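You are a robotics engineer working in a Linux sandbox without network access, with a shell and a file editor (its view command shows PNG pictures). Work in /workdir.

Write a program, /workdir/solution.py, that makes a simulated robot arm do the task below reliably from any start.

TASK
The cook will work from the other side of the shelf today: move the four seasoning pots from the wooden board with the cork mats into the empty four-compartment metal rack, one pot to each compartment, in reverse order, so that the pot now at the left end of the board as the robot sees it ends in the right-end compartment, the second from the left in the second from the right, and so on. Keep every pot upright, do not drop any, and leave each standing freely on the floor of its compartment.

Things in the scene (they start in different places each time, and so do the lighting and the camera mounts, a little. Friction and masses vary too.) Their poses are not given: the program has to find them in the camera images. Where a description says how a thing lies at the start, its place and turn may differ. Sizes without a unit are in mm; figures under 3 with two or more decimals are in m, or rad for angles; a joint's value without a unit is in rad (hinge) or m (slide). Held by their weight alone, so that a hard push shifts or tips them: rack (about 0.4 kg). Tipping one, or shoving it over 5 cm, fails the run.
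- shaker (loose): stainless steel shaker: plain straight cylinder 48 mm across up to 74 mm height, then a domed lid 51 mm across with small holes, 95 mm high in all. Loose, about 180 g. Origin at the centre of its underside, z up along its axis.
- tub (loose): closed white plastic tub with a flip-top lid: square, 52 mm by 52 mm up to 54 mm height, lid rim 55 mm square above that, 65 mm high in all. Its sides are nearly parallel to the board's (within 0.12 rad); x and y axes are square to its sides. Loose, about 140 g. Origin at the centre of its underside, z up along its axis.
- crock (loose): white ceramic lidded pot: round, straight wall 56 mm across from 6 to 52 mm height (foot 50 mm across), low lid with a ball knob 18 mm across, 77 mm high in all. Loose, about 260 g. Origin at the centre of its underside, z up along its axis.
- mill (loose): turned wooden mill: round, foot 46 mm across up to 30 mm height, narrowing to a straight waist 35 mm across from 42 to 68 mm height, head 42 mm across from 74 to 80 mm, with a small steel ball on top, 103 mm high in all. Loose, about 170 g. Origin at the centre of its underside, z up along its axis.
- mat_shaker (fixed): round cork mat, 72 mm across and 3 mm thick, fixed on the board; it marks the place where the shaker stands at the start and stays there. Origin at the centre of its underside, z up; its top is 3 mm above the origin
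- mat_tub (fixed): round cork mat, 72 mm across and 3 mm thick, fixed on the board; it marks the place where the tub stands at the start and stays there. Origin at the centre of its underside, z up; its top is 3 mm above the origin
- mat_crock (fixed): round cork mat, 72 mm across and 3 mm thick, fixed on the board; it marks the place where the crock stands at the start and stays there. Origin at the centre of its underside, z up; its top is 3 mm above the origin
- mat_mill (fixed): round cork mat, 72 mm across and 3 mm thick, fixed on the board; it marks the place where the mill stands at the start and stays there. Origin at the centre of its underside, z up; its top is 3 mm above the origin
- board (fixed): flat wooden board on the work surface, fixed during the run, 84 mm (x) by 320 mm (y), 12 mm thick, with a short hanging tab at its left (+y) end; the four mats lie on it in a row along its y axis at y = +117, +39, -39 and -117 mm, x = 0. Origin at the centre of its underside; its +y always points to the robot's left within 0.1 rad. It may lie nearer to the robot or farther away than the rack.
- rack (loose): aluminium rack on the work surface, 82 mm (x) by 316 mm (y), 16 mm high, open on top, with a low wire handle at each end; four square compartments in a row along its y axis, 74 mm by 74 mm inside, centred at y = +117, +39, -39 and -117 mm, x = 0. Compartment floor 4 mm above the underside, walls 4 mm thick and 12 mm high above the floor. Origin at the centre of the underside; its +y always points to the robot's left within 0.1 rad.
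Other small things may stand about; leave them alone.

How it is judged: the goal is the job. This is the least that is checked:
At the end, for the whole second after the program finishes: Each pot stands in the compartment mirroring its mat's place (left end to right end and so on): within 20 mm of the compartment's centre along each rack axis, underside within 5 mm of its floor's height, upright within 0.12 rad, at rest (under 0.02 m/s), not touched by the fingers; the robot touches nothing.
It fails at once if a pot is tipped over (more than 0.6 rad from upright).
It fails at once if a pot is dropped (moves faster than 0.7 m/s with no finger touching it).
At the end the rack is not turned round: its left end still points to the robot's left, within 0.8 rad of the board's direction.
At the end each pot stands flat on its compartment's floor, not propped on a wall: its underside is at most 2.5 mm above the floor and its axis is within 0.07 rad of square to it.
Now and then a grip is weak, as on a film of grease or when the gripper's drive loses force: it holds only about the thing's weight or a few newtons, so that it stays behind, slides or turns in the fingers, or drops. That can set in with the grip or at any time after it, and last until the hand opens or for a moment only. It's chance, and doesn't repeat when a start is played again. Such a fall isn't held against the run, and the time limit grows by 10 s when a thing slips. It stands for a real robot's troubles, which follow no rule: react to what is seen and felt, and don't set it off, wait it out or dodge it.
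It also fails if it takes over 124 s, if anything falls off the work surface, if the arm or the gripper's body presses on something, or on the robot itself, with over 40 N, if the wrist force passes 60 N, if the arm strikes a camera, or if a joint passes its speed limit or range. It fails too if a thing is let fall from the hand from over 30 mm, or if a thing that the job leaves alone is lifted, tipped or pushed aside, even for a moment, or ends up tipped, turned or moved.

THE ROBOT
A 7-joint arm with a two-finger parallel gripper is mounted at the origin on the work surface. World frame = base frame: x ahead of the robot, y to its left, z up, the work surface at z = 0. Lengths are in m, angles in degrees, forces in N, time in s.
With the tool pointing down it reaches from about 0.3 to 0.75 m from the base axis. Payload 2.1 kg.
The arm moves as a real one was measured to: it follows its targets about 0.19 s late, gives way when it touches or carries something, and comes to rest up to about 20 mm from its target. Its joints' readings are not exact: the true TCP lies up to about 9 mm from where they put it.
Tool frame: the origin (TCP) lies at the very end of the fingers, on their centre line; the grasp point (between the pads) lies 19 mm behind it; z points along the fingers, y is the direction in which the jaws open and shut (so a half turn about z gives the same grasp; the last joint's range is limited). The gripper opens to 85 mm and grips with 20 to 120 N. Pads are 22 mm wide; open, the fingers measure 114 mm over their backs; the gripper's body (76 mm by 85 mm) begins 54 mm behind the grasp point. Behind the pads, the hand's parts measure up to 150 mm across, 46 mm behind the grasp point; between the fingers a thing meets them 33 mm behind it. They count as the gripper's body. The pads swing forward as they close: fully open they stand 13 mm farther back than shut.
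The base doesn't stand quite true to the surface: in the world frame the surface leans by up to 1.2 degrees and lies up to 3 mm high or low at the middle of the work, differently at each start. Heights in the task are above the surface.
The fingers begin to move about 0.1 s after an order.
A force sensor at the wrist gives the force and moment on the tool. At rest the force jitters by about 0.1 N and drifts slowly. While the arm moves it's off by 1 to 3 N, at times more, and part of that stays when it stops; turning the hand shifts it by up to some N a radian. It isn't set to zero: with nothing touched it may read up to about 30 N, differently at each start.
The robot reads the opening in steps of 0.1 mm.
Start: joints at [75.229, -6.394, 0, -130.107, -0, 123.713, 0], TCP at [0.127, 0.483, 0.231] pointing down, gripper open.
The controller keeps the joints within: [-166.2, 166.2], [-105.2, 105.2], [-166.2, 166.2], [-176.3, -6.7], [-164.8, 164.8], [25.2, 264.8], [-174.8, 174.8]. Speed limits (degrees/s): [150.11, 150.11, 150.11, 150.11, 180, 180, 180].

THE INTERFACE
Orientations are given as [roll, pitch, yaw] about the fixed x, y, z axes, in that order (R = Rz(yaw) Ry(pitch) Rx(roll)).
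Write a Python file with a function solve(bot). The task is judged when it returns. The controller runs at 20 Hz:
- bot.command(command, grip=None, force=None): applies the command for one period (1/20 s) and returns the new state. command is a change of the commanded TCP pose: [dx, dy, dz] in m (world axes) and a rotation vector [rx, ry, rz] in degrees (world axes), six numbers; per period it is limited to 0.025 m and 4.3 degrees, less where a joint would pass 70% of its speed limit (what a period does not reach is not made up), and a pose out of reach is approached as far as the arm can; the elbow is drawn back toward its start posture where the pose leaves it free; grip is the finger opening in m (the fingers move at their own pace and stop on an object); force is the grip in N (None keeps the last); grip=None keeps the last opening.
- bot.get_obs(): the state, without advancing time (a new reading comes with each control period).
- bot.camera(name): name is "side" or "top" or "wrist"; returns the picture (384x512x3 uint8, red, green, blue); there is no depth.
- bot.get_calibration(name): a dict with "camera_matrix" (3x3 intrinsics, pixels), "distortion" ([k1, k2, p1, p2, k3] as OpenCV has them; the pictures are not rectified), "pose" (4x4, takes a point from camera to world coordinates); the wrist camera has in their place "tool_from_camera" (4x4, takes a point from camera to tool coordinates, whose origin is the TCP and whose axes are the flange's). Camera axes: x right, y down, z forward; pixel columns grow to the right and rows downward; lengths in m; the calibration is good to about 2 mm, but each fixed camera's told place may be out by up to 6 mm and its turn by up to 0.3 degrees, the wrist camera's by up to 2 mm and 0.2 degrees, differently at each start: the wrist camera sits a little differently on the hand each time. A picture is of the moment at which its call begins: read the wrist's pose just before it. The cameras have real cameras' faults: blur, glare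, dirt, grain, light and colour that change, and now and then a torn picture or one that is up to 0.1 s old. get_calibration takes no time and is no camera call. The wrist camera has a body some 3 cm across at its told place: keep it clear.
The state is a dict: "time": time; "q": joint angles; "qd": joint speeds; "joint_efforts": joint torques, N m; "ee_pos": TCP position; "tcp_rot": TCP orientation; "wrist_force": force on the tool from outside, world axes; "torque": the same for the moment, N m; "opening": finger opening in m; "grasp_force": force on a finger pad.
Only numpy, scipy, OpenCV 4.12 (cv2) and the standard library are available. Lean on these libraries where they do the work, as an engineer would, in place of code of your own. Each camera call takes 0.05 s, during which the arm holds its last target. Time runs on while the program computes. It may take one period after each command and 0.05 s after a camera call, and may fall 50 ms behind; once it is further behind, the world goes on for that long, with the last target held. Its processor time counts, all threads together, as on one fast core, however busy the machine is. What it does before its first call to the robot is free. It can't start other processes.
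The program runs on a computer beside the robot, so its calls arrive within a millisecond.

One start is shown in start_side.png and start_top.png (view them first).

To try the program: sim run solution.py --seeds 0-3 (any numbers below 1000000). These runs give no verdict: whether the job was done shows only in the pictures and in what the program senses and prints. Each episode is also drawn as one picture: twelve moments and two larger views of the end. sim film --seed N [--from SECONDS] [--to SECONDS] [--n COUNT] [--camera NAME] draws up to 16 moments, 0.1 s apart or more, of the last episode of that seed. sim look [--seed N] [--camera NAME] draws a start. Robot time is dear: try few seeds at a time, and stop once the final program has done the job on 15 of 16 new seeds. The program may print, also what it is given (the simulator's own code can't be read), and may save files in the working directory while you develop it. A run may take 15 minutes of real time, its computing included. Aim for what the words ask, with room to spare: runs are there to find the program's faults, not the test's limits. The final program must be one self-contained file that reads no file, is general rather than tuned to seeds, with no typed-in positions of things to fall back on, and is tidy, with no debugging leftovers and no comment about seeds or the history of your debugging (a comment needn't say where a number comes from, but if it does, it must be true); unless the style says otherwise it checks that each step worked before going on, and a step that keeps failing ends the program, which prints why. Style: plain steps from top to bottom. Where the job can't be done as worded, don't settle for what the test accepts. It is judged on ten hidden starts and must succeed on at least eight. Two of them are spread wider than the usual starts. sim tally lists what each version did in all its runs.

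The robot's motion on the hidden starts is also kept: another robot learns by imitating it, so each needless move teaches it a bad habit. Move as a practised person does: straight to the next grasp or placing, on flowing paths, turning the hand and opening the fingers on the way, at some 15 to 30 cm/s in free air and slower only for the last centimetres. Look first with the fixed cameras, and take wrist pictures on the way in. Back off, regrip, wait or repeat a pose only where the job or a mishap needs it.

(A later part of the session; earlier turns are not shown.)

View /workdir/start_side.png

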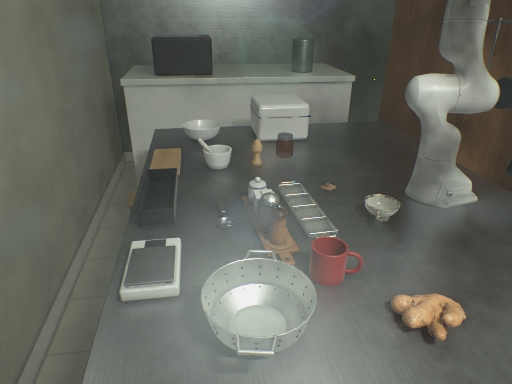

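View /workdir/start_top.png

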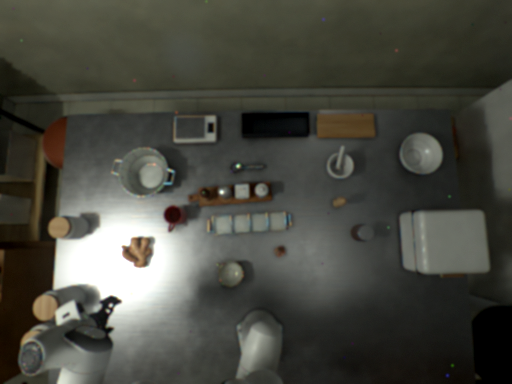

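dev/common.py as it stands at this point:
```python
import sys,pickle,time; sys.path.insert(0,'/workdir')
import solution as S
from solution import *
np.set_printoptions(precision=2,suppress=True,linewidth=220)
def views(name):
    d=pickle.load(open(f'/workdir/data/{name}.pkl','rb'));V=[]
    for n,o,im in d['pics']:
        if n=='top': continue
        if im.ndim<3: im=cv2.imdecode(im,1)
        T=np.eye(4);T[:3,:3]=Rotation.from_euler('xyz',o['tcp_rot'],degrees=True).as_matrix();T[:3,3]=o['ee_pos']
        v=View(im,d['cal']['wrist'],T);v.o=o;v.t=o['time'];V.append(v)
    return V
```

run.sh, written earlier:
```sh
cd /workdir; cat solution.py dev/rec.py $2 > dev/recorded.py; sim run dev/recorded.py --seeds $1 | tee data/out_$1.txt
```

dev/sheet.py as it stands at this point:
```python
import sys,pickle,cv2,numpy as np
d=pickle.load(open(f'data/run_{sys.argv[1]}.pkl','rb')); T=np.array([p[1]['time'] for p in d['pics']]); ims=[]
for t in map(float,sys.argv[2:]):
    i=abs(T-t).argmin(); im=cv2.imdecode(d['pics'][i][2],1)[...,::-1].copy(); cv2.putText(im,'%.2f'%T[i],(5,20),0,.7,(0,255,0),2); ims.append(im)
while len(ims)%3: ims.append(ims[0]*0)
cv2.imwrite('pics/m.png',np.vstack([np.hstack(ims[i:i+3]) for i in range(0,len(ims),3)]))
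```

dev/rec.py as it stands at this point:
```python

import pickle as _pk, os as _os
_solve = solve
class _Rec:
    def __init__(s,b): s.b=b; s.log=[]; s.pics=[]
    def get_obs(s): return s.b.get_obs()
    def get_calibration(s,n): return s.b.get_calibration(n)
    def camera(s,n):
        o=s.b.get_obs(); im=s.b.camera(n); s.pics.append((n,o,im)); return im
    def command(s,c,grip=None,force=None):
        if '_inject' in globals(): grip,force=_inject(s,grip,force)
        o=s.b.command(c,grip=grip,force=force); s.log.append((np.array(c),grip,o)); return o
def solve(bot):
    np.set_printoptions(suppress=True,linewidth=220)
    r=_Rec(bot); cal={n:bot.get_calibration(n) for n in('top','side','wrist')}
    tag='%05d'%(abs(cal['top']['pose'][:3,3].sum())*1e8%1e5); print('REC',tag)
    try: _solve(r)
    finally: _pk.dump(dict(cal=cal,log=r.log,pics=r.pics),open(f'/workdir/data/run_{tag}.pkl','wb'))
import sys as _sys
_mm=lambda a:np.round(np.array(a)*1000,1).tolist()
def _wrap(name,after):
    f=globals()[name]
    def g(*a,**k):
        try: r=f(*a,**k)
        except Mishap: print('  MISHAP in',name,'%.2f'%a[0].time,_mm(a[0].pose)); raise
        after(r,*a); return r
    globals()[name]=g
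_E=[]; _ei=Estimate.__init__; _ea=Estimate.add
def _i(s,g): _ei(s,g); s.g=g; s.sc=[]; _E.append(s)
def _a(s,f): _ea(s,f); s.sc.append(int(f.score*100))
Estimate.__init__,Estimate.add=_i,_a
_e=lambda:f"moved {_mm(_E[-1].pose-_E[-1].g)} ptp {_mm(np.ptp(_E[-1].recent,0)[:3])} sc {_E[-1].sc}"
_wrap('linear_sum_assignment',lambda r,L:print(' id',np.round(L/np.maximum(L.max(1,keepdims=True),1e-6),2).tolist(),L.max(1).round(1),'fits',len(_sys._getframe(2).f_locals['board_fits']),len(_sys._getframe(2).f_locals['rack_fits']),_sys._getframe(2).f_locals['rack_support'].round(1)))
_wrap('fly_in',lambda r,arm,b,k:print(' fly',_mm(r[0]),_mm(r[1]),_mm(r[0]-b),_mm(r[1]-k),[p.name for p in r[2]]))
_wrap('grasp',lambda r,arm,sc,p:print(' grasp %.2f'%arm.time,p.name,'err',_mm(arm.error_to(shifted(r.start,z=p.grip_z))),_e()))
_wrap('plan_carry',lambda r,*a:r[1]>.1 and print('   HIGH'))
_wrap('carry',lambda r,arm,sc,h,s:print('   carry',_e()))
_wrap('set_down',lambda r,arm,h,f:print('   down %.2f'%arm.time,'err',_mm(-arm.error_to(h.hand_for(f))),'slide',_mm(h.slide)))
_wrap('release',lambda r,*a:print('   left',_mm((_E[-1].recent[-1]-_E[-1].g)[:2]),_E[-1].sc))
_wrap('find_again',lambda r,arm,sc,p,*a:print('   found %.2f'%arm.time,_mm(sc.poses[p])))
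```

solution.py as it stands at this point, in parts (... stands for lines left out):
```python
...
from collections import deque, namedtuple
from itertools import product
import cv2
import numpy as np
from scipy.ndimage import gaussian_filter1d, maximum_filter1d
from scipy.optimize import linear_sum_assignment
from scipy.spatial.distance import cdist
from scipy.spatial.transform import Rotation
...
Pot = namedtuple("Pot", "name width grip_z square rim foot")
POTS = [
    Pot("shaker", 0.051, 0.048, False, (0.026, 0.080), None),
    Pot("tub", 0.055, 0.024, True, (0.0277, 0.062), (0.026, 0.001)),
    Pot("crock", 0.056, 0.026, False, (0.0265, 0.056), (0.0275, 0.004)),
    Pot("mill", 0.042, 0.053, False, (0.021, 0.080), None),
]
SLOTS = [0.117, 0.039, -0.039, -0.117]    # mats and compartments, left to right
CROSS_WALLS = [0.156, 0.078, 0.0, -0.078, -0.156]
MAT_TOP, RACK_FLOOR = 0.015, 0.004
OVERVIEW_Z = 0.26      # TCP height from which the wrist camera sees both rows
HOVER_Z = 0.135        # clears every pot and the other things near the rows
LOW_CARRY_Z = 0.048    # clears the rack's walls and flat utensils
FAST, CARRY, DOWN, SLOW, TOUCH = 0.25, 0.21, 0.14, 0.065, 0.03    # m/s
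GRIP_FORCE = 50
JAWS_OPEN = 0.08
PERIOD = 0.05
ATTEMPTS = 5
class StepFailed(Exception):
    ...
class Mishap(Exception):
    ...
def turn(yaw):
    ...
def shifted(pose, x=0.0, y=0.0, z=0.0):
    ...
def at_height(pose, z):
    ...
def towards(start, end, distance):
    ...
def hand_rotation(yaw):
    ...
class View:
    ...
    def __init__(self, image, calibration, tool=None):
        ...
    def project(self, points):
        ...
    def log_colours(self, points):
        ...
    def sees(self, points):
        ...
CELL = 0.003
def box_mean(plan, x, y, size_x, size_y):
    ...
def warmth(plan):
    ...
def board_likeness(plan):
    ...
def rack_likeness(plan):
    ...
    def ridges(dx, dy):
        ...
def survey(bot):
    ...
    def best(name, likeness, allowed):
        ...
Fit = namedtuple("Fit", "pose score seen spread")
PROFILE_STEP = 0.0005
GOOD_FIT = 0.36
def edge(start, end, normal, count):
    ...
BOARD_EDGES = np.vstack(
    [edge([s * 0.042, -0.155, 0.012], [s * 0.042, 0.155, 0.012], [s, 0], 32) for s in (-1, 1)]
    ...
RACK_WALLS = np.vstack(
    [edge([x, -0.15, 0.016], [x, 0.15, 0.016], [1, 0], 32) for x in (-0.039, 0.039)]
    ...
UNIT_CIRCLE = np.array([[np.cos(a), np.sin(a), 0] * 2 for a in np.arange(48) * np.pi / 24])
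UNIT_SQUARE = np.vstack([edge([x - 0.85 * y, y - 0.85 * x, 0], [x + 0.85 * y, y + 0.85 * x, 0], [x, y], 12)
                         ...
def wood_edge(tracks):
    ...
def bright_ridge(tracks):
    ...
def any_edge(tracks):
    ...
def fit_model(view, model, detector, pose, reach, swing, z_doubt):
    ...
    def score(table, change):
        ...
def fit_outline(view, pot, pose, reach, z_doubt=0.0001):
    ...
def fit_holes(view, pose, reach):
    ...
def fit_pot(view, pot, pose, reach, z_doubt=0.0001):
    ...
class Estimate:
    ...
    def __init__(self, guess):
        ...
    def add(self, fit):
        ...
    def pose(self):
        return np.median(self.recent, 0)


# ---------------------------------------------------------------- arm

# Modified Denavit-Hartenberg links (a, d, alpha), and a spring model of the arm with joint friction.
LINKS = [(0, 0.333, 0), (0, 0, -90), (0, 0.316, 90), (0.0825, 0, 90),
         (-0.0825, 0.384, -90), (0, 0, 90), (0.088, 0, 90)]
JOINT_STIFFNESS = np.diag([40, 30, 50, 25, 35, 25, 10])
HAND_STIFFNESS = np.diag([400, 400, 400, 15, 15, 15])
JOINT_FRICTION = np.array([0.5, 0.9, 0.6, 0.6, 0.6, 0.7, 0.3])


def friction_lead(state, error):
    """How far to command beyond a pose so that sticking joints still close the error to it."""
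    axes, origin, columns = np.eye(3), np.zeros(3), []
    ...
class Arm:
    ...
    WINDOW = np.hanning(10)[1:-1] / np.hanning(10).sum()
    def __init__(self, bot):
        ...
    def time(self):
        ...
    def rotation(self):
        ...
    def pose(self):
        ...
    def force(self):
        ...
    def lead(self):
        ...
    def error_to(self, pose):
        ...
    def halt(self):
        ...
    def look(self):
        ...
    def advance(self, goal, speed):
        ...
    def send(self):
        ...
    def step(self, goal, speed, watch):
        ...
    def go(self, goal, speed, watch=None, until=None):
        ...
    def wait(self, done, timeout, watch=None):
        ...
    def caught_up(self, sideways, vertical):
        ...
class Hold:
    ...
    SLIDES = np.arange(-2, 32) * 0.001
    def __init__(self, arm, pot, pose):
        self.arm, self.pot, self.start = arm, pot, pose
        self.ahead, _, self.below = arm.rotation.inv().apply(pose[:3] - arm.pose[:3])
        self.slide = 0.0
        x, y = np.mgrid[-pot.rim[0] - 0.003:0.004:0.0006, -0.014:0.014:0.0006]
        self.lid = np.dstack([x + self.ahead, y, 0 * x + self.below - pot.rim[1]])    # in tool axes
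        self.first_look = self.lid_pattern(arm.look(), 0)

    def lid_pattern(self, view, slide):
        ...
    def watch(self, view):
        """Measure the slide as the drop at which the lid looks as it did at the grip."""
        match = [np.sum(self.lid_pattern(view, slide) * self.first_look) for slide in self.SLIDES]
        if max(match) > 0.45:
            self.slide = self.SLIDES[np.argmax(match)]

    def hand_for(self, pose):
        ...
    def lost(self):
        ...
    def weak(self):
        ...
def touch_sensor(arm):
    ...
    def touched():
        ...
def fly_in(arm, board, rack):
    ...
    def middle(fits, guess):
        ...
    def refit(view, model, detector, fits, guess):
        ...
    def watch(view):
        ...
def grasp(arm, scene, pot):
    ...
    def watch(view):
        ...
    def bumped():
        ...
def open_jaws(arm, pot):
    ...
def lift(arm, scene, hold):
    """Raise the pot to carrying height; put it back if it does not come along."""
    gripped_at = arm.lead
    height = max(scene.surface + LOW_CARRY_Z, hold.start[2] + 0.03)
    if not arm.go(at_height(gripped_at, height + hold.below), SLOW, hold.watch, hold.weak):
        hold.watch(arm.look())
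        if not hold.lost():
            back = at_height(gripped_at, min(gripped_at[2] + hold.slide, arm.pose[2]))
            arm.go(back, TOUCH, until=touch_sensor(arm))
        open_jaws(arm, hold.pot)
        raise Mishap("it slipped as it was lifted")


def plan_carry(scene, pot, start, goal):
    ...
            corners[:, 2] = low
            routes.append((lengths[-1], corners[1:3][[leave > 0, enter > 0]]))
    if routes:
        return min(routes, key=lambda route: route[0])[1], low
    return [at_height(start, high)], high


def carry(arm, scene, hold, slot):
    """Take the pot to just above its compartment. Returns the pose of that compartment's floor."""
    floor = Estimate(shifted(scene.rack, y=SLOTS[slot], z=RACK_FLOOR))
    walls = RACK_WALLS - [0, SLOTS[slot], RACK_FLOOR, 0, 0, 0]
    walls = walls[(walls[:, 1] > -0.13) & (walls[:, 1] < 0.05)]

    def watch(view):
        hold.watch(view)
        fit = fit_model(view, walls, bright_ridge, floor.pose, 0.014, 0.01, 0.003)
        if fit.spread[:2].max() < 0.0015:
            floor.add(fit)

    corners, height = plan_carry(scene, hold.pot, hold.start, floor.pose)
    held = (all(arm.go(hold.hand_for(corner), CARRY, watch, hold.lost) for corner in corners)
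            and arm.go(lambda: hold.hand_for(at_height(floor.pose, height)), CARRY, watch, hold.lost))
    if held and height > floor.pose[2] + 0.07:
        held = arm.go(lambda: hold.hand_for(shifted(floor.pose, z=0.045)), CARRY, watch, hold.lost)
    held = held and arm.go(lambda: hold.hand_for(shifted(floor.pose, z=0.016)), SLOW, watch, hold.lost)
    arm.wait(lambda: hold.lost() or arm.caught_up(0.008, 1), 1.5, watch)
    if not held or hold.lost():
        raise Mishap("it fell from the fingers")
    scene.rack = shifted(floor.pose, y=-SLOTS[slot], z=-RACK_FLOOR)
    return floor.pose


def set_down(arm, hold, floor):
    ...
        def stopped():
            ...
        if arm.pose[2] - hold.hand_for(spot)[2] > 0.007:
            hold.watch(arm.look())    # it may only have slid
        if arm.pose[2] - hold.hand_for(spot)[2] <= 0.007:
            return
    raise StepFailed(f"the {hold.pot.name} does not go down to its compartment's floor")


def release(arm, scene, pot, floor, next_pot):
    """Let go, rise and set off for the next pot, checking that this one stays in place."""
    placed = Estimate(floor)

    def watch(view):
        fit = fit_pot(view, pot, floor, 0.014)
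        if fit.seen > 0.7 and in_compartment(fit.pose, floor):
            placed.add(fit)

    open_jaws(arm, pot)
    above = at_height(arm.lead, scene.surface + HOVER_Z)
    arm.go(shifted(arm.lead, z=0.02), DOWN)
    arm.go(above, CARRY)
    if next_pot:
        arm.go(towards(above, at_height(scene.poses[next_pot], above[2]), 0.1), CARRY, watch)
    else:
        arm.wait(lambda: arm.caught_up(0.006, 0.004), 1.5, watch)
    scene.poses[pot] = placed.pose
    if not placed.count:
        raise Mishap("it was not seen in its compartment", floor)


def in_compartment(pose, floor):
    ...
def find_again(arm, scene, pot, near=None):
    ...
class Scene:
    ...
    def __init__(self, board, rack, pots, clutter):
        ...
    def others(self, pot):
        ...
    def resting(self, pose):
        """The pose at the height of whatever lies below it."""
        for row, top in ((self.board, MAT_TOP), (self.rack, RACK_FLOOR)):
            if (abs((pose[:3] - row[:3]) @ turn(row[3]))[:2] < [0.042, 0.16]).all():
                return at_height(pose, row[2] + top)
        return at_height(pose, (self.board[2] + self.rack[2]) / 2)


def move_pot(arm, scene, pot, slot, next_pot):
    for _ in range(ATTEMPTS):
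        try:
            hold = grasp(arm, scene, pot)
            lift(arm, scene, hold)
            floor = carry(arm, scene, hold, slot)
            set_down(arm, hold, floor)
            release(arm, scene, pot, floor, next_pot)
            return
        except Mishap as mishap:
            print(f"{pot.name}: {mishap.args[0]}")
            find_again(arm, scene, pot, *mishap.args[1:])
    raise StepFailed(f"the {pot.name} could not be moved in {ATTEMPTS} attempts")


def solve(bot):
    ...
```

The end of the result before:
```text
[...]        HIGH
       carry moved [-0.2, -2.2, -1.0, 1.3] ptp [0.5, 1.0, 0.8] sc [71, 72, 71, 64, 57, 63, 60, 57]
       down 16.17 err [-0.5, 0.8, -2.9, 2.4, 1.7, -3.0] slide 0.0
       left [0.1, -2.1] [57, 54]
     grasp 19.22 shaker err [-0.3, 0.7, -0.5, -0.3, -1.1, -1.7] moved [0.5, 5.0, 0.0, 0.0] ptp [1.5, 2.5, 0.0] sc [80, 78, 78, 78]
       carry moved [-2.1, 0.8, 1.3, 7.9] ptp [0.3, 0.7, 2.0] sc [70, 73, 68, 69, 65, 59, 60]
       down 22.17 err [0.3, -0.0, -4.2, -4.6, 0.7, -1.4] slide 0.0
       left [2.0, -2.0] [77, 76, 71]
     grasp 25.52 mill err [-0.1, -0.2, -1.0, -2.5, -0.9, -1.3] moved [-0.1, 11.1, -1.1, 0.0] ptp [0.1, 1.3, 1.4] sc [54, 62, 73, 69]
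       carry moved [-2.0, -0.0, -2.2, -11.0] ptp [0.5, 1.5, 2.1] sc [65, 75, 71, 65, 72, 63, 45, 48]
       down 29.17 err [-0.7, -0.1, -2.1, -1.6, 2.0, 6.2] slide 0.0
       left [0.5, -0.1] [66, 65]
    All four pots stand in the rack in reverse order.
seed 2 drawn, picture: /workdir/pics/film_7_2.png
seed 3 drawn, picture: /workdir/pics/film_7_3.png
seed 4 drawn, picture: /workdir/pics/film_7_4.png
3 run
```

```bash
cd /workdir; cat > dev/plot.py <<'E'
import sys,pickle,cv2,numpy as np
d=pickle.load(open(f'data/run_{sys.argv[1]}.pkl','rb'));t0,t1=map(float,sys.argv[2:4]);O=[l[2] for l in d['log']]+[p[1] for p in d['pics']];O=sorted({round(o['time'],3):o for o in O if t0<=o['time']<=t1}.values(),key=lambda o:o['time'])
t=np.array([o['time'] for o in O]);P=np.array([o['ee_pos'] for o in O])*1000;g=lambda k:np.array([o[k] for o in O])
rows=[('x',P[:,0]),('y',P[:,1]),('z',P[:,2]),('speed',np.linalg.norm(np.gradient(P,t,axis=0),axis=1)),('roll',g('tcp_rot')[:,0]%360-180),('Fx',g('wrist_force')[:,0]),('Fz',g('wrist_force')[:,2]),('open',g('opening')*1000),('grip',g('grasp_force'))]
im=np.full((130*len(rows)+20,1600,3),255,np.uint8);X=lambda t:60+(t-t0)/(t1-t0)*1520
for s in range(int(t0),int(t1)+1): cv2.line(im,(int(X(s)),0),(int(X(s)),2000),(220,)*3);cv2.putText(im,str(s),(int(X(s)),im.shape[0]-5),0,.4,(0,0,0))
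for i,(n,v) in enumerate(rows):
    cv2.polylines(im,[np.int32(np.c_[X(t),130*i+120-(v-v.min())/(np.ptp(v)+1e-9)*110])],False,(200,0,0),1,16)
    for k,s in((15,'%.1f'%v.max()),(65,n),(120,'%.1f'%v.min())): cv2.putText(im,s,(2,130*i+k),0,.45,(0,0,200))
cv2.imwrite('pics/p.png',im)
E
python3 dev/plot.py 84468 0 32; python3 dev/sheet.py 96274 18.6 20 21.0 6 9.1 15.4
```

View /workdir/pics/p.png

View /workdir/pics/m.png

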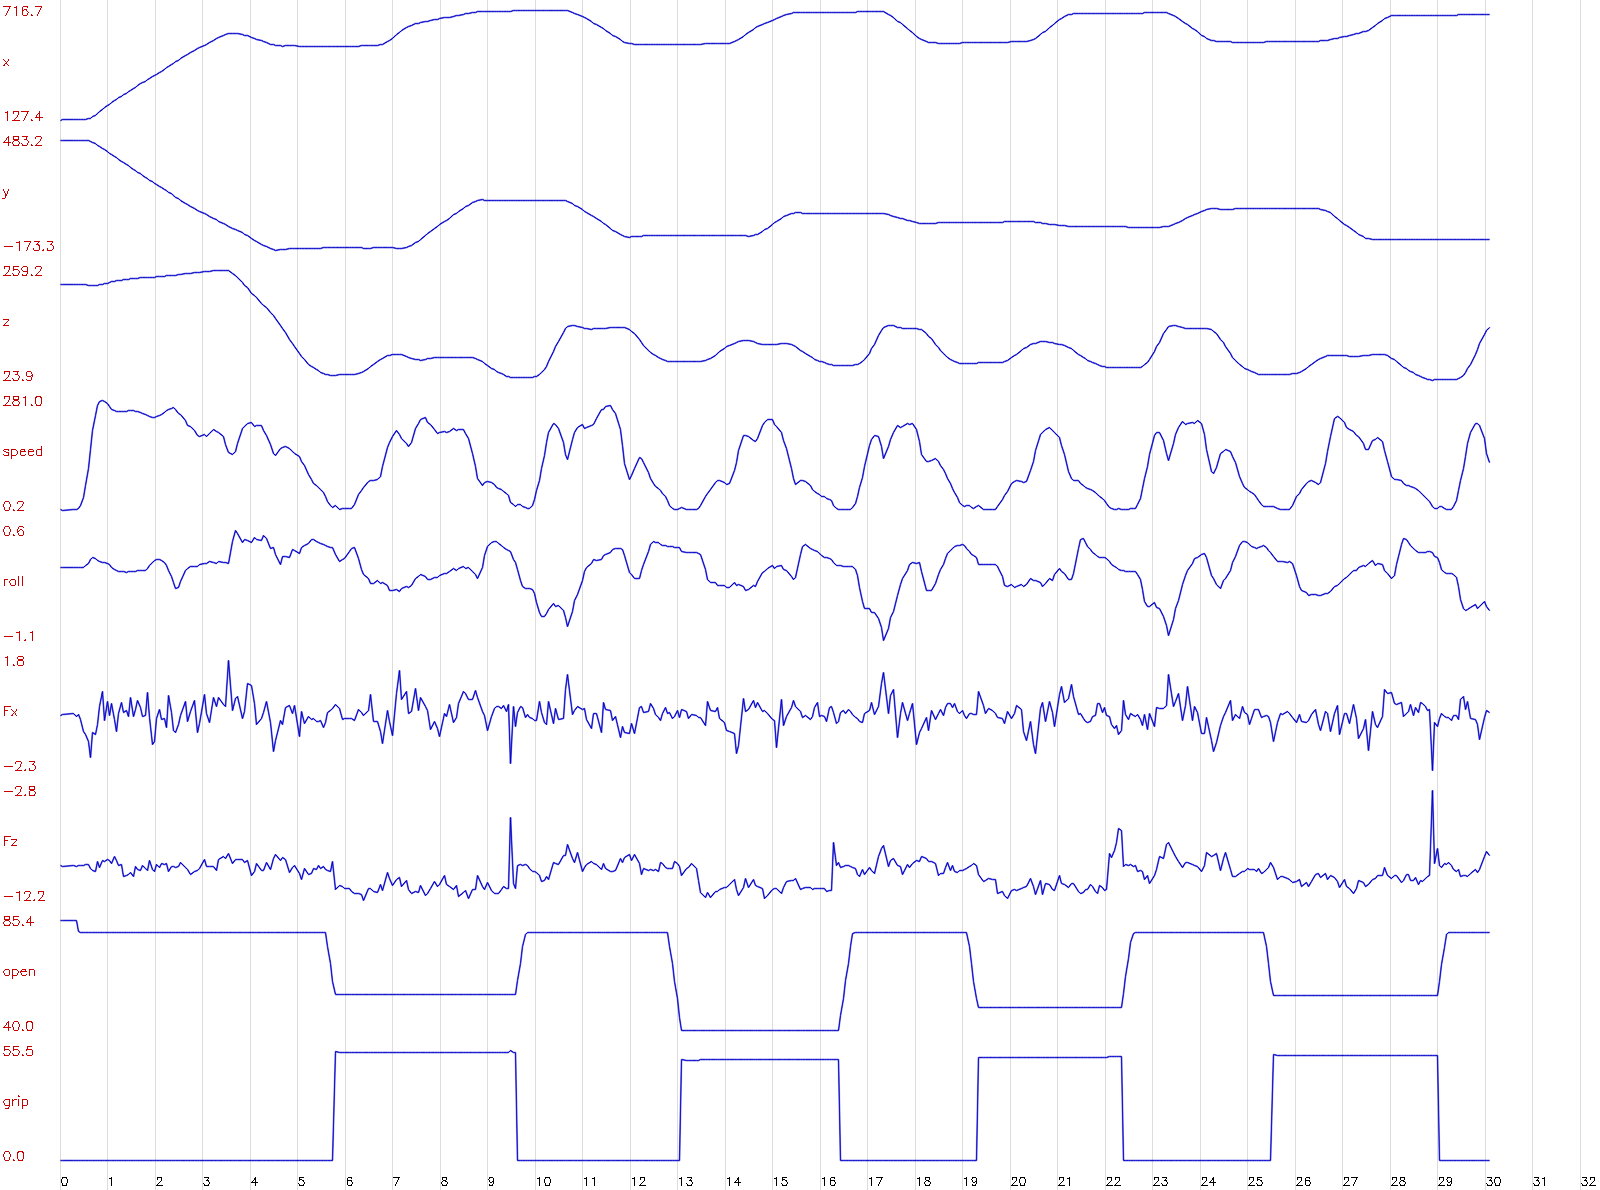

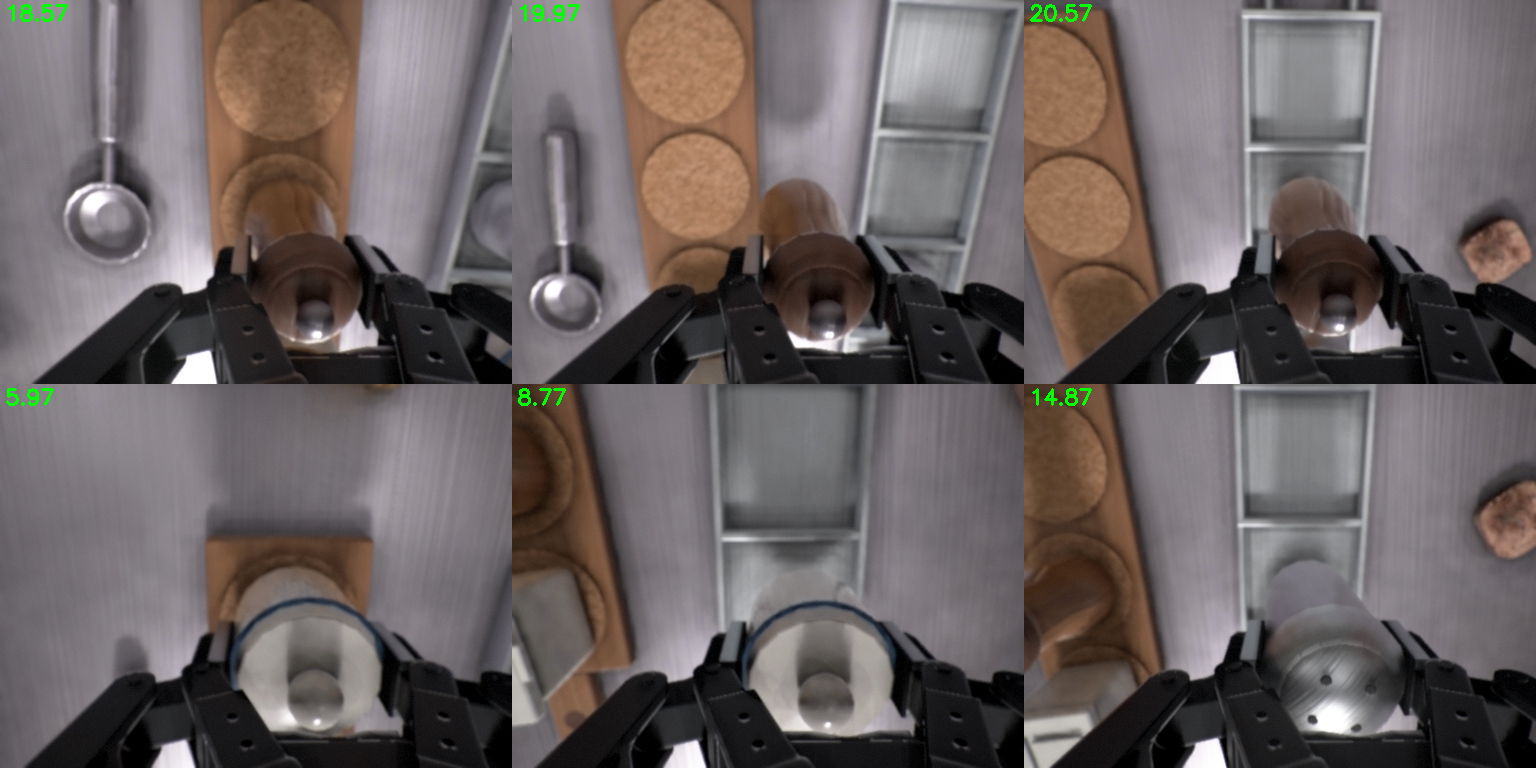

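```bash
cd /workdir; cat > dev/t_j.py <<'E'
from common import *
for n in('96274','95682','84468'):
    ref=None;r=[]
    for v in views('run_'+n):
        if v.o['grasp_force']<10:
            if r: print(n,r)
            ref=None;r=[];continue
        g=np.log(v.image[...,1]+8);g=(cv2.GaussianBlur(g,(0,0),1.2)-cv2.GaussianBlur(g,(0,0),3)).clip(-.1,.1)
        if ref is None: ref=g
        x=[]
        for a,b in((60,240),(400,500)):
            _,m,_,l=cv2.minMaxLoc(cv2.matchTemplate(g[270:384,a-10:b+10],ref[280:374,a:b],cv2.TM_CCORR_NORMED));x+=[l[0]-10,l[1]-10]
        r.append((*x,round(m,1)))
E
python3 dev/t_j.py
```

```text
96274 [(0, 0, 0, 0, 1.0), (-1, 0, 0, 0, 0.9), (-1, 0, 1, 0, 0.9), (-1, 0, 1, 0, 0.9), (-1, 0, 1, 0, 0.9), (-1, 0, 0, 0, 0.9), (-1, 0, 0, 0, 0.9), (-1, 0, 0, 0, 0.9), (-1, 0, 1, 0, 0.9), (-1, 0, 1, 0, 0.9), (-1, 0, 1, 0, 0.9), (-1, 0, 1, 0, 0.9), (-1, 0, 1, 0, 0.9), (-1, 0, 1, 0, 0.9), (-1, 0, 1, 0, 0.9)]
96274 [(0, 0, 0, 0, 1.0), (0, 0, 0, 0, 1.0), (0, 0, 0, 0, 1.0), (0, 0, 0, 0, 1.0), (0, 0, 0, 0, 0.9), (0, 0, 0, 0, 1.0), (0, 0, 0, 0, 0.9), (0, 0, 0, 0, 0.9), (0, 0, 0, 0, 0.9), (0, 0, 0, 0, 0.9), (0, 0, 0, 0, 0.9), (0, 0, 0, 0, 0.9)]
96274 [(0, 0, 0, 0, 1.0), (-1, 0, 0, 0, 0.9), (-1, 0, 0, 0, 0.9), (-1, 0, 0, 0, 0.9), (-1, 0, 0, 0, 0.9), (-1, 0, 0, 0, 0.9), (-1, 0, 0, 0, 0.9), (-1, 0, 0, 0, 0.9), (-1, 0, 0, 0, 0.9), (0, 0, 0, 0, 0.9), (0, 0, 0, 0, 0.9)]
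96274 [(0, 0, 0, 0, 1.0), (-1, 0, 1, 0, 0.9), (-1, 0, 1, 0, 0.9), (-1, 0, 1, 0, 0.9), (-1, 0, 1, 0, 0.9), (-1, 0, 1, 0, 0.9), (-1, 0, 1, 0, 0.9), (-1, 0, 1, 0, 0.9), (-1, 0, 1, 0, 0.9), (-1, 0, 1, 0, 0.9), (-1, 0, 1, 0, 0.9), (-1, 0, 1, 0, 0.8), (-1, 0, 0, 0, 0.9), (-1, 0, 0, 0, 0.8), (-1, 0, 1, 0, 0.9)]
95682 [(0, 0, 0, 0, 1.0), (-1, 0, 1, 0, 0.9), (-1, 0, 1, 0, 0.9), (-1, 0, 1, 0, 0.9), (-1, 0, 1, 0, 0.9), (-1, 0, 1, 0, 0.9), (-1, 0, 1, 0, 0.9), (-1, 0, 1, 0, 0.9), (-1, 0, 1, 0, 0.9), (-1, 0, 1, 0, 0.9), (-1, 0, 1, 0, 0.9), (-1, 0, 1, 0, 0.9), (-1, 0, 1, 0, 0.9), (-1, 0, 1, 0, 0.9), (-1, 0, 1, 0, 0.9)]
95682 [(0, 0, 0, 0, 1.0), (4, -1, -4, -1, 0.7), (4, -1, -4, -1, 0.8), (4, -1, -4, -1, 0.8), (4, -1, -5, -1, 0.7), (4, -1, -4, -1, 0.7), (4, -1, -4, -1, 0.7), (4, -1, -4, -1, 0.7), (4, -1, -4, -1, 0.7), (4, -1, -4, -1, 0.7), (4, -1, -4, -1, 0.7), (4, -1, -4, -1, 0.7), (4, -1, -4, -1, 0.7), (4, -1, -4, -1, 0.7), (4, -1, -4, -1, 0.7)]
95682 [(0, 0, 0, 0, 1.0), (0, 0, 0, 0, 1.0), (0, 0, 0, 0, 1.0), (0, 0, 0, 0, 0.9), (0, 0, 0, 0, 0.9), (0, 0, 0, 0, 0.9), (0, 0, 0, 0, 0.9), (0, 0, 0, 0, 0.9), (0, 0, 0, 0, 0.9), (0, 0, 0, 0, 0.9), (0, 0, 0, 0, 0.9), (0, 0, 0, 0, 0.9)]
95682 [(0, 0, 0, 0, 1.0), (-1, 0, 0, 0, 0.9), (-1, 0, 0, 0, 0.9), (-1, 0, 0, 0, 0.9), (-1, 0, 0, 0, 0.9), (-1, 0, 0, 0, 0.9), (-1, 0, 0, 0, 0.9), (-1, 0, 0, 0, 0.9), (-1, 0, 0, 0, 0.9), (-1, 0, 0, 0, 0.9), (0, 0, 0, 0, 0.9), (-1, 0, 0, 0, 0.9), (-1, 0, 0, 0, 0.9), (-1, 0, 0, 0, 0.9), (-1, 0, 0, 0, 0.9), (-1, 0, 0, 0, 0.9)]
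84468 [(0, 0, 0, 0, 1.0), (-1, 0, 1, 0, 0.9), (-1, 0, 1, 0, 0.9), (-1, 0, 1, 0, 0.9), (-1, 0, 1, 0, 0.8), (-1, 0, 1, 0, 0.9), (-1, 0, 1, 0, 0.9), (-1, 0, 1, 0, 0.9), (-1, 0, 1, 0, 0.8), (-1, 0, 1, 0, 0.8), (-1, 0, 1, 0, 0.8), (-1, 0, 1, 0, 0.8), (-1, 0, 1, -1, 0.8), (-1, 0, 1, 0, 0.8), (-1, 0, 1, 0, 0.8), (-1, 0, 1, 0, 0.8), (-1, 0, 1, 0, 0.8)]
84468 [(0, 0, 0, 0, 1.0), (-1, 0, 1, 0, 1.0), (-1, 0, 1, 0, 1.0), (-1, 0, 1, 0, 0.7), (-1, 0, 1, 0, 0.7), (-1, 0, 1, 0, 0.8), (-1, 0, 1, 0, 0.8), (-1, 0, 1, 0, 0.8), (-1, 0, 1, 0, 0.8), (-1, 0, 1, 0, 0.8), (-1, 0, 1, 0, 0.7), (-1, 0, 1, 0, 0.8), (-1, 0, 1, 0, 0.8), (-1, 0, 1, 0, 0.8)]
84468 [(0, 0, 0, 0, 1.0), (-1, 0, 1, 0, 1.0), (-1, 0, 1, 0, 1.0), (-1, 0, 1, 0, 1.0), (-1, 0, 1, 0, 1.0), (-1, 0, 1, 0, 1.0), (0, 0, 1, 0, 1.0), (-1, 0, 1, 0, 1.0), (-1, 0, 1, 0, 0.9), (-1, 0, 1, 0, 0.9), (-1, 1, 1, 0, 0.8)]
84468 [(0, 0, 0, 0, 1.0), (-1, 0, 1, 0, 1.0), (-1, 0, 1, 0, 1.0), (-1, 0, 1, 0, 1.0), (-1, 0, 1, 0, 1.0), (-1, 0, 1, 0, 1.0), (-1, 0, 1, 0, 0.9), (-1, 0, 1, 0, 0.9), (-1, 0, 1, 0, 0.9), (-1, 0, 1, 0, 0.9), (-1, 0, 1, 0, 0.9), (-1, 0, 1, 0, 0.9), (-1, 0, 1, 0, 0.8), (-1, 0, 1, 0, 0.9)]
```

```bash
cd /workdir; cat > dev/t_sl.py <<'E'
from common import *
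n,k,t0,t1=sys.argv[1],int(sys.argv[2]),float(sys.argv[3]),float(sys.argv[4])
V=[v for v in views('run_'+n) if t0<v.t<t1]
class A:
    rotation=Rotation.from_matrix(V[0].tool[:3,:3]);pose=np.r_[V[0].tool[:3,3],0]
    def look(s): return V[0]
h=Hold(A(),POTS[k],A.pose-[0,0,POTS[k].grip_z,0])
for v in V:
    h.watch(v);m=[np.sum(h.lid_pattern(v,s)*h.first_look) for s in h.SLIDES];print('%.2f'%v.t,round(h.SLIDES[np.argmax(m)]*1000),'%.2f'%max(m),'%.1f %.1f'%(v.o['grasp_force'],v.o['opening']*1000),v.o['ee_pos']*1000,v.o['wrist_force'])
E
python3 dev/t_sl.py 96274 3 18.5 21.3
python3 - <<'E'
s=open('solution.py').read()
def rep(a,b):
    global s
    assert a in s,a
    s=s.replace(a,b)
rep("self.first_look = self.lid_pattern(arm.look(), 0)","self.first_look = None")
rep('''as it did at the grip."""
''','''as it did at the grip."""
        if self.first_look is None:
            self.first_look = self.lid_pattern(view, 0)
''')
rep('''    if not arm.go(at_height(gripped_at, height''','''    arm.go(shifted(gripped_at, z=0.006), SLOW)    # the lagging hand is still at rest for the first picture
    if not arm.go(at_height(gripped_at, height''')
a=s.index('def carry(');b=s.index('def release(')
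s=s[:a]+'''def carry(arm, scene, hold, floor):
    """Take the pot to just above its compartment's walls."""
    def watch(view):
        hold.watch(view)
        floor.watch(view)

    corners, height = plan_carry(scene, hold.pot, hold.start, floor.pose)
    held = (all(arm.go(hold.hand_for(corner), CARRY, watch, hold.lost) for corner in corners)
            and arm.go(lambda: hold.hand_for(at_height(floor.pose, height)), CARRY, watch, hold.lost))
    if held and height > floor.pose[2] + 0.07:
        held = arm.go(lambda: hold.hand_for(shifted(floor.pose, z=0.045)), CARRY, watch, hold.lost)
    held = held and arm.go(lambda: hold.hand_for(shifted(floor.pose, z=0.016)), SLOW, watch, hold.lost)
    arm.wait(lambda: hold.lost() or arm.caught_up(0.008, 1), 1.5, watch)
    if not held or hold.lost():
        raise Mishap("it fell from the fingers")


def set_down(arm, hold, floor):
    """Lower the pot until it is felt to stand; if it meets a wall's top, try beside that."""
    def watch(view):
        hold.watch(view)
        floor.watch(view)

    def hand_at(z):
        return hold.hand_for(shifted(floor.pose, y=aside, z=z))

    def stopped():
        return touched() or hold.lost()

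    for aside in (0, 0.009, -0.009, 0.018, -0.018):
        if aside:
            print(f"{hold.pot.name}: it stopped above the compartment's floor, shifting it")
            arm.go(shifted(arm.pose, z=0.012), SLOW)
            arm.go(at_height(hand_at(0), arm.lead[2]), SLOW)
            arm.wait(lambda: arm.caught_up(0.003, 0.003), 1, watch)
        touched = touch_sensor(arm)
        if (arm.go(lambda: hand_at(0.007), SLOW, watch, stopped)
                and arm.go(lambda: hand_at(-0.025), TOUCH, watch, stopped)):
            raise StepFailed(f"the compartment's floor was not felt under the {hold.pot.name}")
        if hold.lost():
            raise Mishap("it fell from the fingers")
        if arm.pose[2] > hand_at(0.006)[2]:
            hold.watch(arm.look())    # it may only have slid
        if arm.pose[2] <= hand_at(0.006)[2]:
            return
    raise StepFailed(f"the {hold.pot.name} does not go down to its compartment's floor")


'''+s[b:]
rep('''        return np.median(self.recent, 0)
''','''        return np.median(self.recent, 0)


class Floor(Estimate):
    """The centre of one compartment's floor, measured from the walls around it."""

    def __init__(self, rack, slot):
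        super().__init__(shifted(rack, y=SLOTS[slot], z=RACK_FLOOR))
        walls = RACK_WALLS - [0, SLOTS[slot], RACK_FLOOR, 0, 0, 0]
        self.walls = walls[(walls[:, 1] > -0.2) & (walls[:, 1] < 0.03)]

    def watch(self, view):
        fit = fit_model(view, self.walls, bright_ridge, self.pose, 0.014, 0.01, 0.003)
        if fit.spread[:2].max() < 0.0015:
            self.add(fit)
''')
rep('''            floor = carry(arm, scene, hold, slot)
            set_down(arm, hold, floor)
            release(arm, scene, pot, floor, next_pot)
''','''            carry(arm, scene, hold, floor)
            set_down(arm, hold, floor)
            scene.rack = shifted(floor.pose, y=-SLOTS[slot], z=-RACK_FLOOR)
            release(arm, scene, pot, floor.pose, next_pot)
''')
rep('''next_pot):
    for _ in range(ATTEMPTS):''','''next_pot):
    floor = Floor(scene.rack, slot)
    for _ in range(ATTEMPTS):''')
open('solution.py','w').write(s)
s=open('dev/rec.py').read()
rep("_wrap('carry',lambda r,arm,sc,h,s:print('   carry',_e()))","_wrap('carry',lambda *a:0);_wrap('lift',lambda *a:0)")
rep("'slide',_mm(h.slide)))","'slide',_mm(h.slide),_E.append(f) or _e()))")
open('dev/rec.py','w').write(s)
E
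sh dev/run.sh 8-12
```

```text
18.57 0 1.00 50.5 39.9 [602.17 -73.41  64.04] [ 3.41 -0.05 -0.46]
18.77 0 0.99 50.4 39.9 [602.08 -73.16  64.08] [ 3.01 -0.05 -0.11]
18.97 0 0.99 50.4 39.9 [602.2  -73.11  64.32] [ 3.14  0.21 -1.5 ]
19.17 0 0.98 50.4 39.9 [603.88 -72.7   69.79] [ 3.36 -0.26 -2.14]
19.37 0 0.97 50.4 39.9 [603.49 -72.48  83.23] [ 2.82 -0.29 -1.61]
19.57 0 0.91 50.4 39.9 [600.1  -77.82  95.51] [ 4.88  2.04 -0.31]
19.77 0 0.92 50.4 39.9 [ 573.8  -107.62   95.26] [ 4.14 -0.26 -0.46]
19.97 0 0.96 50.4 39.9 [ 540.99 -141.85   93.71] [ 2.56 -0.88 -0.79]
20.17 0 0.93 50.4 39.9 [ 508.76 -156.34   93.87] [ 3.59 -1.04 -2.02]
20.37 0 0.92 50.4 39.9 [ 473.21 -151.71   93.66] [ 2.45  0.15 -1.52]
20.57 4 0.69 50.4 39.9 [ 451.86 -146.41   91.03] [ 2.64  0.06 -0.48]
seed 8: stopped at 8.99 s: the program stopped with an error, or used up its computing time (8.99 s, 0.14 s of it while the program computed)
  peaks (forces smoothed over 0.04 s; joint_speed as a share of its limit): {'wrist_N': 4.68, 'joint_speed': 0.25}
  printed:
    Traceback (most recent call last):
      File "/workdir/dev/recorded.py", line 826, in solve
        try: _solve(r)
             ~~~~~~^^^
      File "/workdir/dev/recorded.py", line 806, in solve
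        move_pot(arm, scene, queue[slot], slot, queue[slot + 1])
        ~~~~~~~~^^^^^^^^^^^^^^^^^^^^^^^^^^^^^^^^^^^^^^^^^^^^^^^^
      File "/workdir/dev/recorded.py", line 787, in move_pot
        set_down(arm, hold, floor)
        ~~~~~~~~^^^^^^^^^^^^^^^^^^
      File "/workdir/dev/recorded.py", line 835, in g
        after(r,*a); return r
        ~~~~~^^^^^^
      File "/workdir/dev/recorded.py", line 847, in <lambda>
        _wrap('set_down',lambda r,arm,h,f:print('   down %.2f'%arm.time,'err',_mm(-arm.error_to(h.hand_for(f))),'slide',_mm(h.slide),_E.append(f) or _e()))
                                                                                                ~~~~~~~~~~^^^
      File "/workdir/dev/recorded.py", line 521, in hand_for
        return shifted(pose, y=-self.ahead, z=self.below + self.slide)
      File "/workdir/dev/recorded.py", line 58, in shifted
        return np.r_[pose[:3] + turn(pose[3]) @ [x, y, z], pose[3]]
                     ~~~~^^^^
    TypeError: 'Floor' object is not subscriptable
    REC 41820
     id [[0.39, 1.0, 0.33, 0.36], [1.0, 0.48, 0.55, 0.58], [0.74, 0.45, 1.0, 0.51], [0.68, 0.54, 0.63, 1.0]] [3.2 4.8 4.2 1.7] fits 8 7 [3.1 2.5 2.7]
     fly [457.8, -30.3, -6.8, 62.1] [610.0, -66.3, -2.0, -16.0] [3.4, -5.7, -6.8, 2.1] [5.2, 6.3, -2.0, 44.0] ['tub', 'shaker', 'crock', 'mill']
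     grasp 5.54 mill err [0.3, 0.7, 2.5, -2.2, -5.2, 0.4] moved [-5.2, 6.2, 0.6, 0.0] ptp [0.1, 1.2, 1.2] sc [48, 58, 59, 57, 54]
seed 9: stopped at 8.96 s: the program stopped with an error, or used up its computing time (8.96 s, 0.16 s of it while the program computed)
  peaks (forces smoothed over 0.04 s; joint_speed as a share of its limit): {'wrist_N': 8.93, 'joint_speed': 0.26}
  printed:
    Traceback (most recent call last):
      File "/workdir/dev/recorded.py", line 826, in solve
        try: _solve(r)
             ~~~~~~^^^
      File "/workdir/dev/recorded.py", line 806, in solve
        move_pot(arm, scene, queue[slot], slot, queue[slot + 1])
        ~~~~~~~~^^^^^^^^^^^^^^^^^^^^^^^^^^^^^^^^^^^^^^^^^^^^^^^^
      File "/workdir/dev/recorded.py", line 787, in move_pot
        set_down(arm, hold, floor)
        ~~~~~~~~^^^^^^^^^^^^^^^^^^
      File "/workdir/dev/recorded.py", line 835, in g
        after(r,*a); return r
        ~~~~~^^^^^^
      File "/workdir/dev/recorded.py", line 847, in <lambda>
        _wrap('set_down',lambda r,arm,h,f:print('   down %.2f'%arm.time,'err',_mm(-arm.error_to(h.hand_for(f))),'slide',_mm(h.slide),_E.append(f) or _e()))
                                                                                                ~~~~~~~~~~^^^
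      File "/workdir/dev/recorded.py", line 521, in hand_for
        return shifted(pose, y=-self.ahead, z=self.below + self.slide)
      File "/workdir/dev/recorded.py", line 58, in shifted
        return np.r_[pose[:3] + turn(pose[3]) @ [x, y, z], pose[3]]
                     ~~~~^^^^
    TypeError: 'Floor' object is not subscriptable
    REC 32180
     id [[1.0, 0.3, 0.33, 0.4], [0.41, 1.0, 0.34, 0.4], [0.58, 0.48, 0.6, 1.0], [0.71, 0.43, 1.0, 0.43]] [1.5 4.8 2.9 2.2] fits 8 8 [4.  2.8 3.6]
     fly [545.9, -17.0, -3.8, 61.6] [424.3, -54.6, 1.0, 80.1] [-6.3, -13.3, -3.8, 1.6] [1.4, -4.1, 1.0, 20.1] ['shaker', 'tub', 'mill', 'crock']
     grasp 5.56 crock err [-0.5, -0.4, 2.2, -3.2, -1.4, -1.6] moved [-4.0, 6.2, 3.0, 0.0] ptp [0.3, 1.0, 1.1] sc [69, 68, 70, 71, 66, 63]
seed 10: stopped at 9.78 s: the program stopped with an error, or used up its computing time (9.78 s, 0.13 s of it while the program computed)
  peaks (forces smoothed over 0.04 s; joint_speed as a share of its limit): {'wrist_N': 8.59, 'joint_speed': 0.25}
  printed:
    Traceback (most recent call last):
      File "/workdir/dev/recorded.py", line 826, in solve
        try: _solve(r)
             ~~~~~~^^^
      File "/workdir/dev/recorded.py", line 806, in solve
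        move_pot(arm, scene, queue[slot], slot, queue[slot + 1])
        ~~~~~~~~^^^^^^^^^^^^^^^^^^^^^^^^^^^^^^^^^^^^^^^^^^^^^^^^
      File "/workdir/dev/recorded.py", line 787, in move_pot
        set_down(arm, hold, floor)
        ~~~~~~~~^^^^^^^^^^^^^^^^^^
      File "/workdir/dev/recorded.py", line 835, in g
        after(r,*a); return r
        ~~~~~^^^^^^
      File "/workdir/dev/recorded.py", line 847, in <lambda>
        _wrap('set_down',lambda r,arm,h,f:print('   down %.2f'%arm.time,'err',_mm(-arm.error_to(h.hand_for(f))),'slide',_mm(h.slide),_E.append(f) or _e()))
                                                                                                ~~~~~~~~~~^^^
      File "/workdir/dev/recorded.py", line 521, in hand_for
        return shifted(pose, y=-self.ahead, z=self.below + self.slide)
      File "/workdir/dev/recorded.py", line 58, in shifted
        return np.r_[pose[:3] + turn(pose[3]) @ [x, y, z], pose[3]]
                     ~~~~^^^^
    TypeError: 'Floor' object is not subscriptable
    REC 63440
     id [[0.52, 0.47, 0.44, 1.0], [0.34, 1.0, 0.32, 0.34], [1.0, 0.33, 0.4, 0.34], [0.76, 0.47, 1.0, 0.52]] [4.2 4.4 3.6 1.4] fits 9 9 [3.6 3.1 2.8]
     fly [427.0, -93.6, -3.0, -64.6] [639.3, -42.9, -0.4, 73.7] [2.8, -16.8, -3.0, -4.6] [3.3, -1.9, -0.4, 73.7] ['mill', 'tub', 'shaker', 'crock']
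     grasp 5.88 crock err [1.4, 0.2, 2.8, -1.2, -5.5, -0.0] moved [-5.2, 5.4, 1.4, 0.0] ptp [0.3, 0.9, 1.7] sc [67, 70, 74, 74, 72, 61]
seed 11: stopped at 10.28 s: the program stopped with an error, or used up its computing time (10.28 s, 0.13 s of it while the program computed)
  peaks (forces smoothed over 0.04 s; joint_speed as a share of its limit): {'wrist_N': 7.96, 'joint_speed': 0.25}
  printed:
    Traceback (most recent call last):
      File "/workdir/dev/recorded.py", line 826, in solve
        try: _solve(r)
             ~~~~~~^^^
      File "/workdir/dev/recorded.py", line 806, in solve
        move_pot(arm, scene, queue[slot], slot, queue[slot + 1])
        ~~~~~~~~^^^^^^^^^^^^^^^^^^^^^^^^^^^^^^^^^^^^^^^^^^^^^^^^
      File "/workdir/dev/recorded.py", line 787, in move_pot
        set_down(arm, hold, floor)
        ~~~~~~~~^^^^^^^^^^^^^^^^^^
      File "/workdir/dev/recorded.py", line 835, in g
        after(r,*a); return r
        ~~~~~^^^^^^
      File "/workdir/dev/recorded.py", line 847, in <lambda>
        _wrap('set_down',lambda r,arm,h,f:print('   down %.2f'%arm.time,'err',_mm(-arm.error_to(h.hand_for(f))),'slide',_mm(h.slide),_E.append(f) or _e()))
                                                                                                ~~~~~~~~~~^^^
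      File "/workdir/dev/recorded.py", line 521, in hand_for
        return shifted(pose, y=-self.ahead, z=self.below + self.slide)
      File "/workdir/dev/recorded.py", line 58, in shifted
        return np.r_[pose[:3] + turn(pose[3]) @ [x, y, z], pose[3]]
                     ~~~~^^^^
    TypeError: 'Floor' object is not subscriptable
    REC 44970
     id [[0.65, 0.56, 0.51, 1.0], [1.0, 0.38, 0.5, 0.44], [0.33, 1.0, 0.33, 0.41], [0.9, 0.43, 1.0, 0.49]] [3.1 5.2 3.2 1.4] fits 9 8 [3.1 2.8 2.2]
     fly [421.6, -31.7, -13.3, -89.5] [646.0, 45.0, -1.3, -60.9] [7.3, -7.0, -13.3, 0.5] [11.8, 2.2, -1.3, 29.1] ['mill', 'shaker', 'tub', 'crock']
     grasp 6.08 crock err [-1.0, 0.0, 0.2, -2.5, 1.3, -2.6] moved [-4.7, 4.4, 3.7, 0.0] ptp [0.6, 4.1, 3.8] sc [67, 68, 70, 66, 53, 61]
seed 12: stopped at 10.95 s: the program stopped with an error, or used up its computing time (10.95 s, 0.1 s of it while the program computed)
  peaks (forces smoothed over 0.04 s; joint_speed as a share of its limit): {'wrist_N': 3.45, 'joint_speed': 0.21}
  printed:
    Traceback (most recent call last):
      File "/workdir/dev/recorded.py", line 826, in solve
        try: _solve(r)
             ~~~~~~^^^
      File "/workdir/dev/recorded.py", line 806, in solve
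        move_pot(arm, scene, queue[slot], slot, queue[slot + 1])
        ~~~~~~~~^^^^^^^^^^^^^^^^^^^^^^^^^^^^^^^^^^^^^^^^^^^^^^^^
      File "/workdir/dev/recorded.py", line 787, in move_pot
        set_down(arm, hold, floor)
        ~~~~~~~~^^^^^^^^^^^^^^^^^^
      File "/workdir/dev/recorded.py", line 835, in g
        after(r,*a); return r
        ~~~~~^^^^^^
      File "/workdir/dev/recorded.py", line 847, in <lambda>
        _wrap('set_down',lambda r,arm,h,f:print('   down %.2f'%arm.time,'err',_mm(-arm.error_to(h.hand_for(f))),'slide',_mm(h.slide),_E.append(f) or _e()))
                                                                                                ~~~~~~~~~~^^^
      File "/workdir/dev/recorded.py", line 521, in hand_for
        return shifted(pose, y=-self.ahead, z=self.below + self.slide)
      File "/workdir/dev/recorded.py", line 58, in shifted
        return np.r_[pose[:3] + turn(pose[3]) @ [x, y, z], pose[3]]
                     ~~~~^^^^
    TypeError: 'Floor' object is not subscriptable
    REC 41934
     id [[0.42, 1.0, 0.41, 0.35], [1.0, 0.47, 0.44, 0.42], [0.86, 0.54, 1.0, 0.61], [1.0, 0.73, 0.69, 0.72]] [3.3 4.1 2.3 0.5] fits 9 8 [4.7 4.2 3.6]
     fly [568.7, -140.3, -1.4, -60.2] [445.7, 80.9, -5.3, -81.7] [3.0, -16.0, -1.4, -0.2] [11.9, -10.1, -5.3, 8.3] ['tub', 'shaker', 'crock', 'mill']
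     grasp 5.95 mill err [0.1, -1.2, 3.3, -0.2, -6.3, -2.0] moved [-7.6, 9.6, 0.5, 0.0] ptp [0.5, 0.4, 0.2] sc [40, 42, 38, 53, 51]
       HIGH
seed 8 drawn, picture: /workdir/pics/film_12_8.png
seed 9 drawn, picture: /workdir/pics/film_12_9.png
seed 10 drawn, picture: /workdir/pics/film_12_10.png
seed 11 drawn, picture: /workdir/pics/film_12_11.png
seed 12 drawn, picture: /workdir/pics/film_12_12.png
5 run
```

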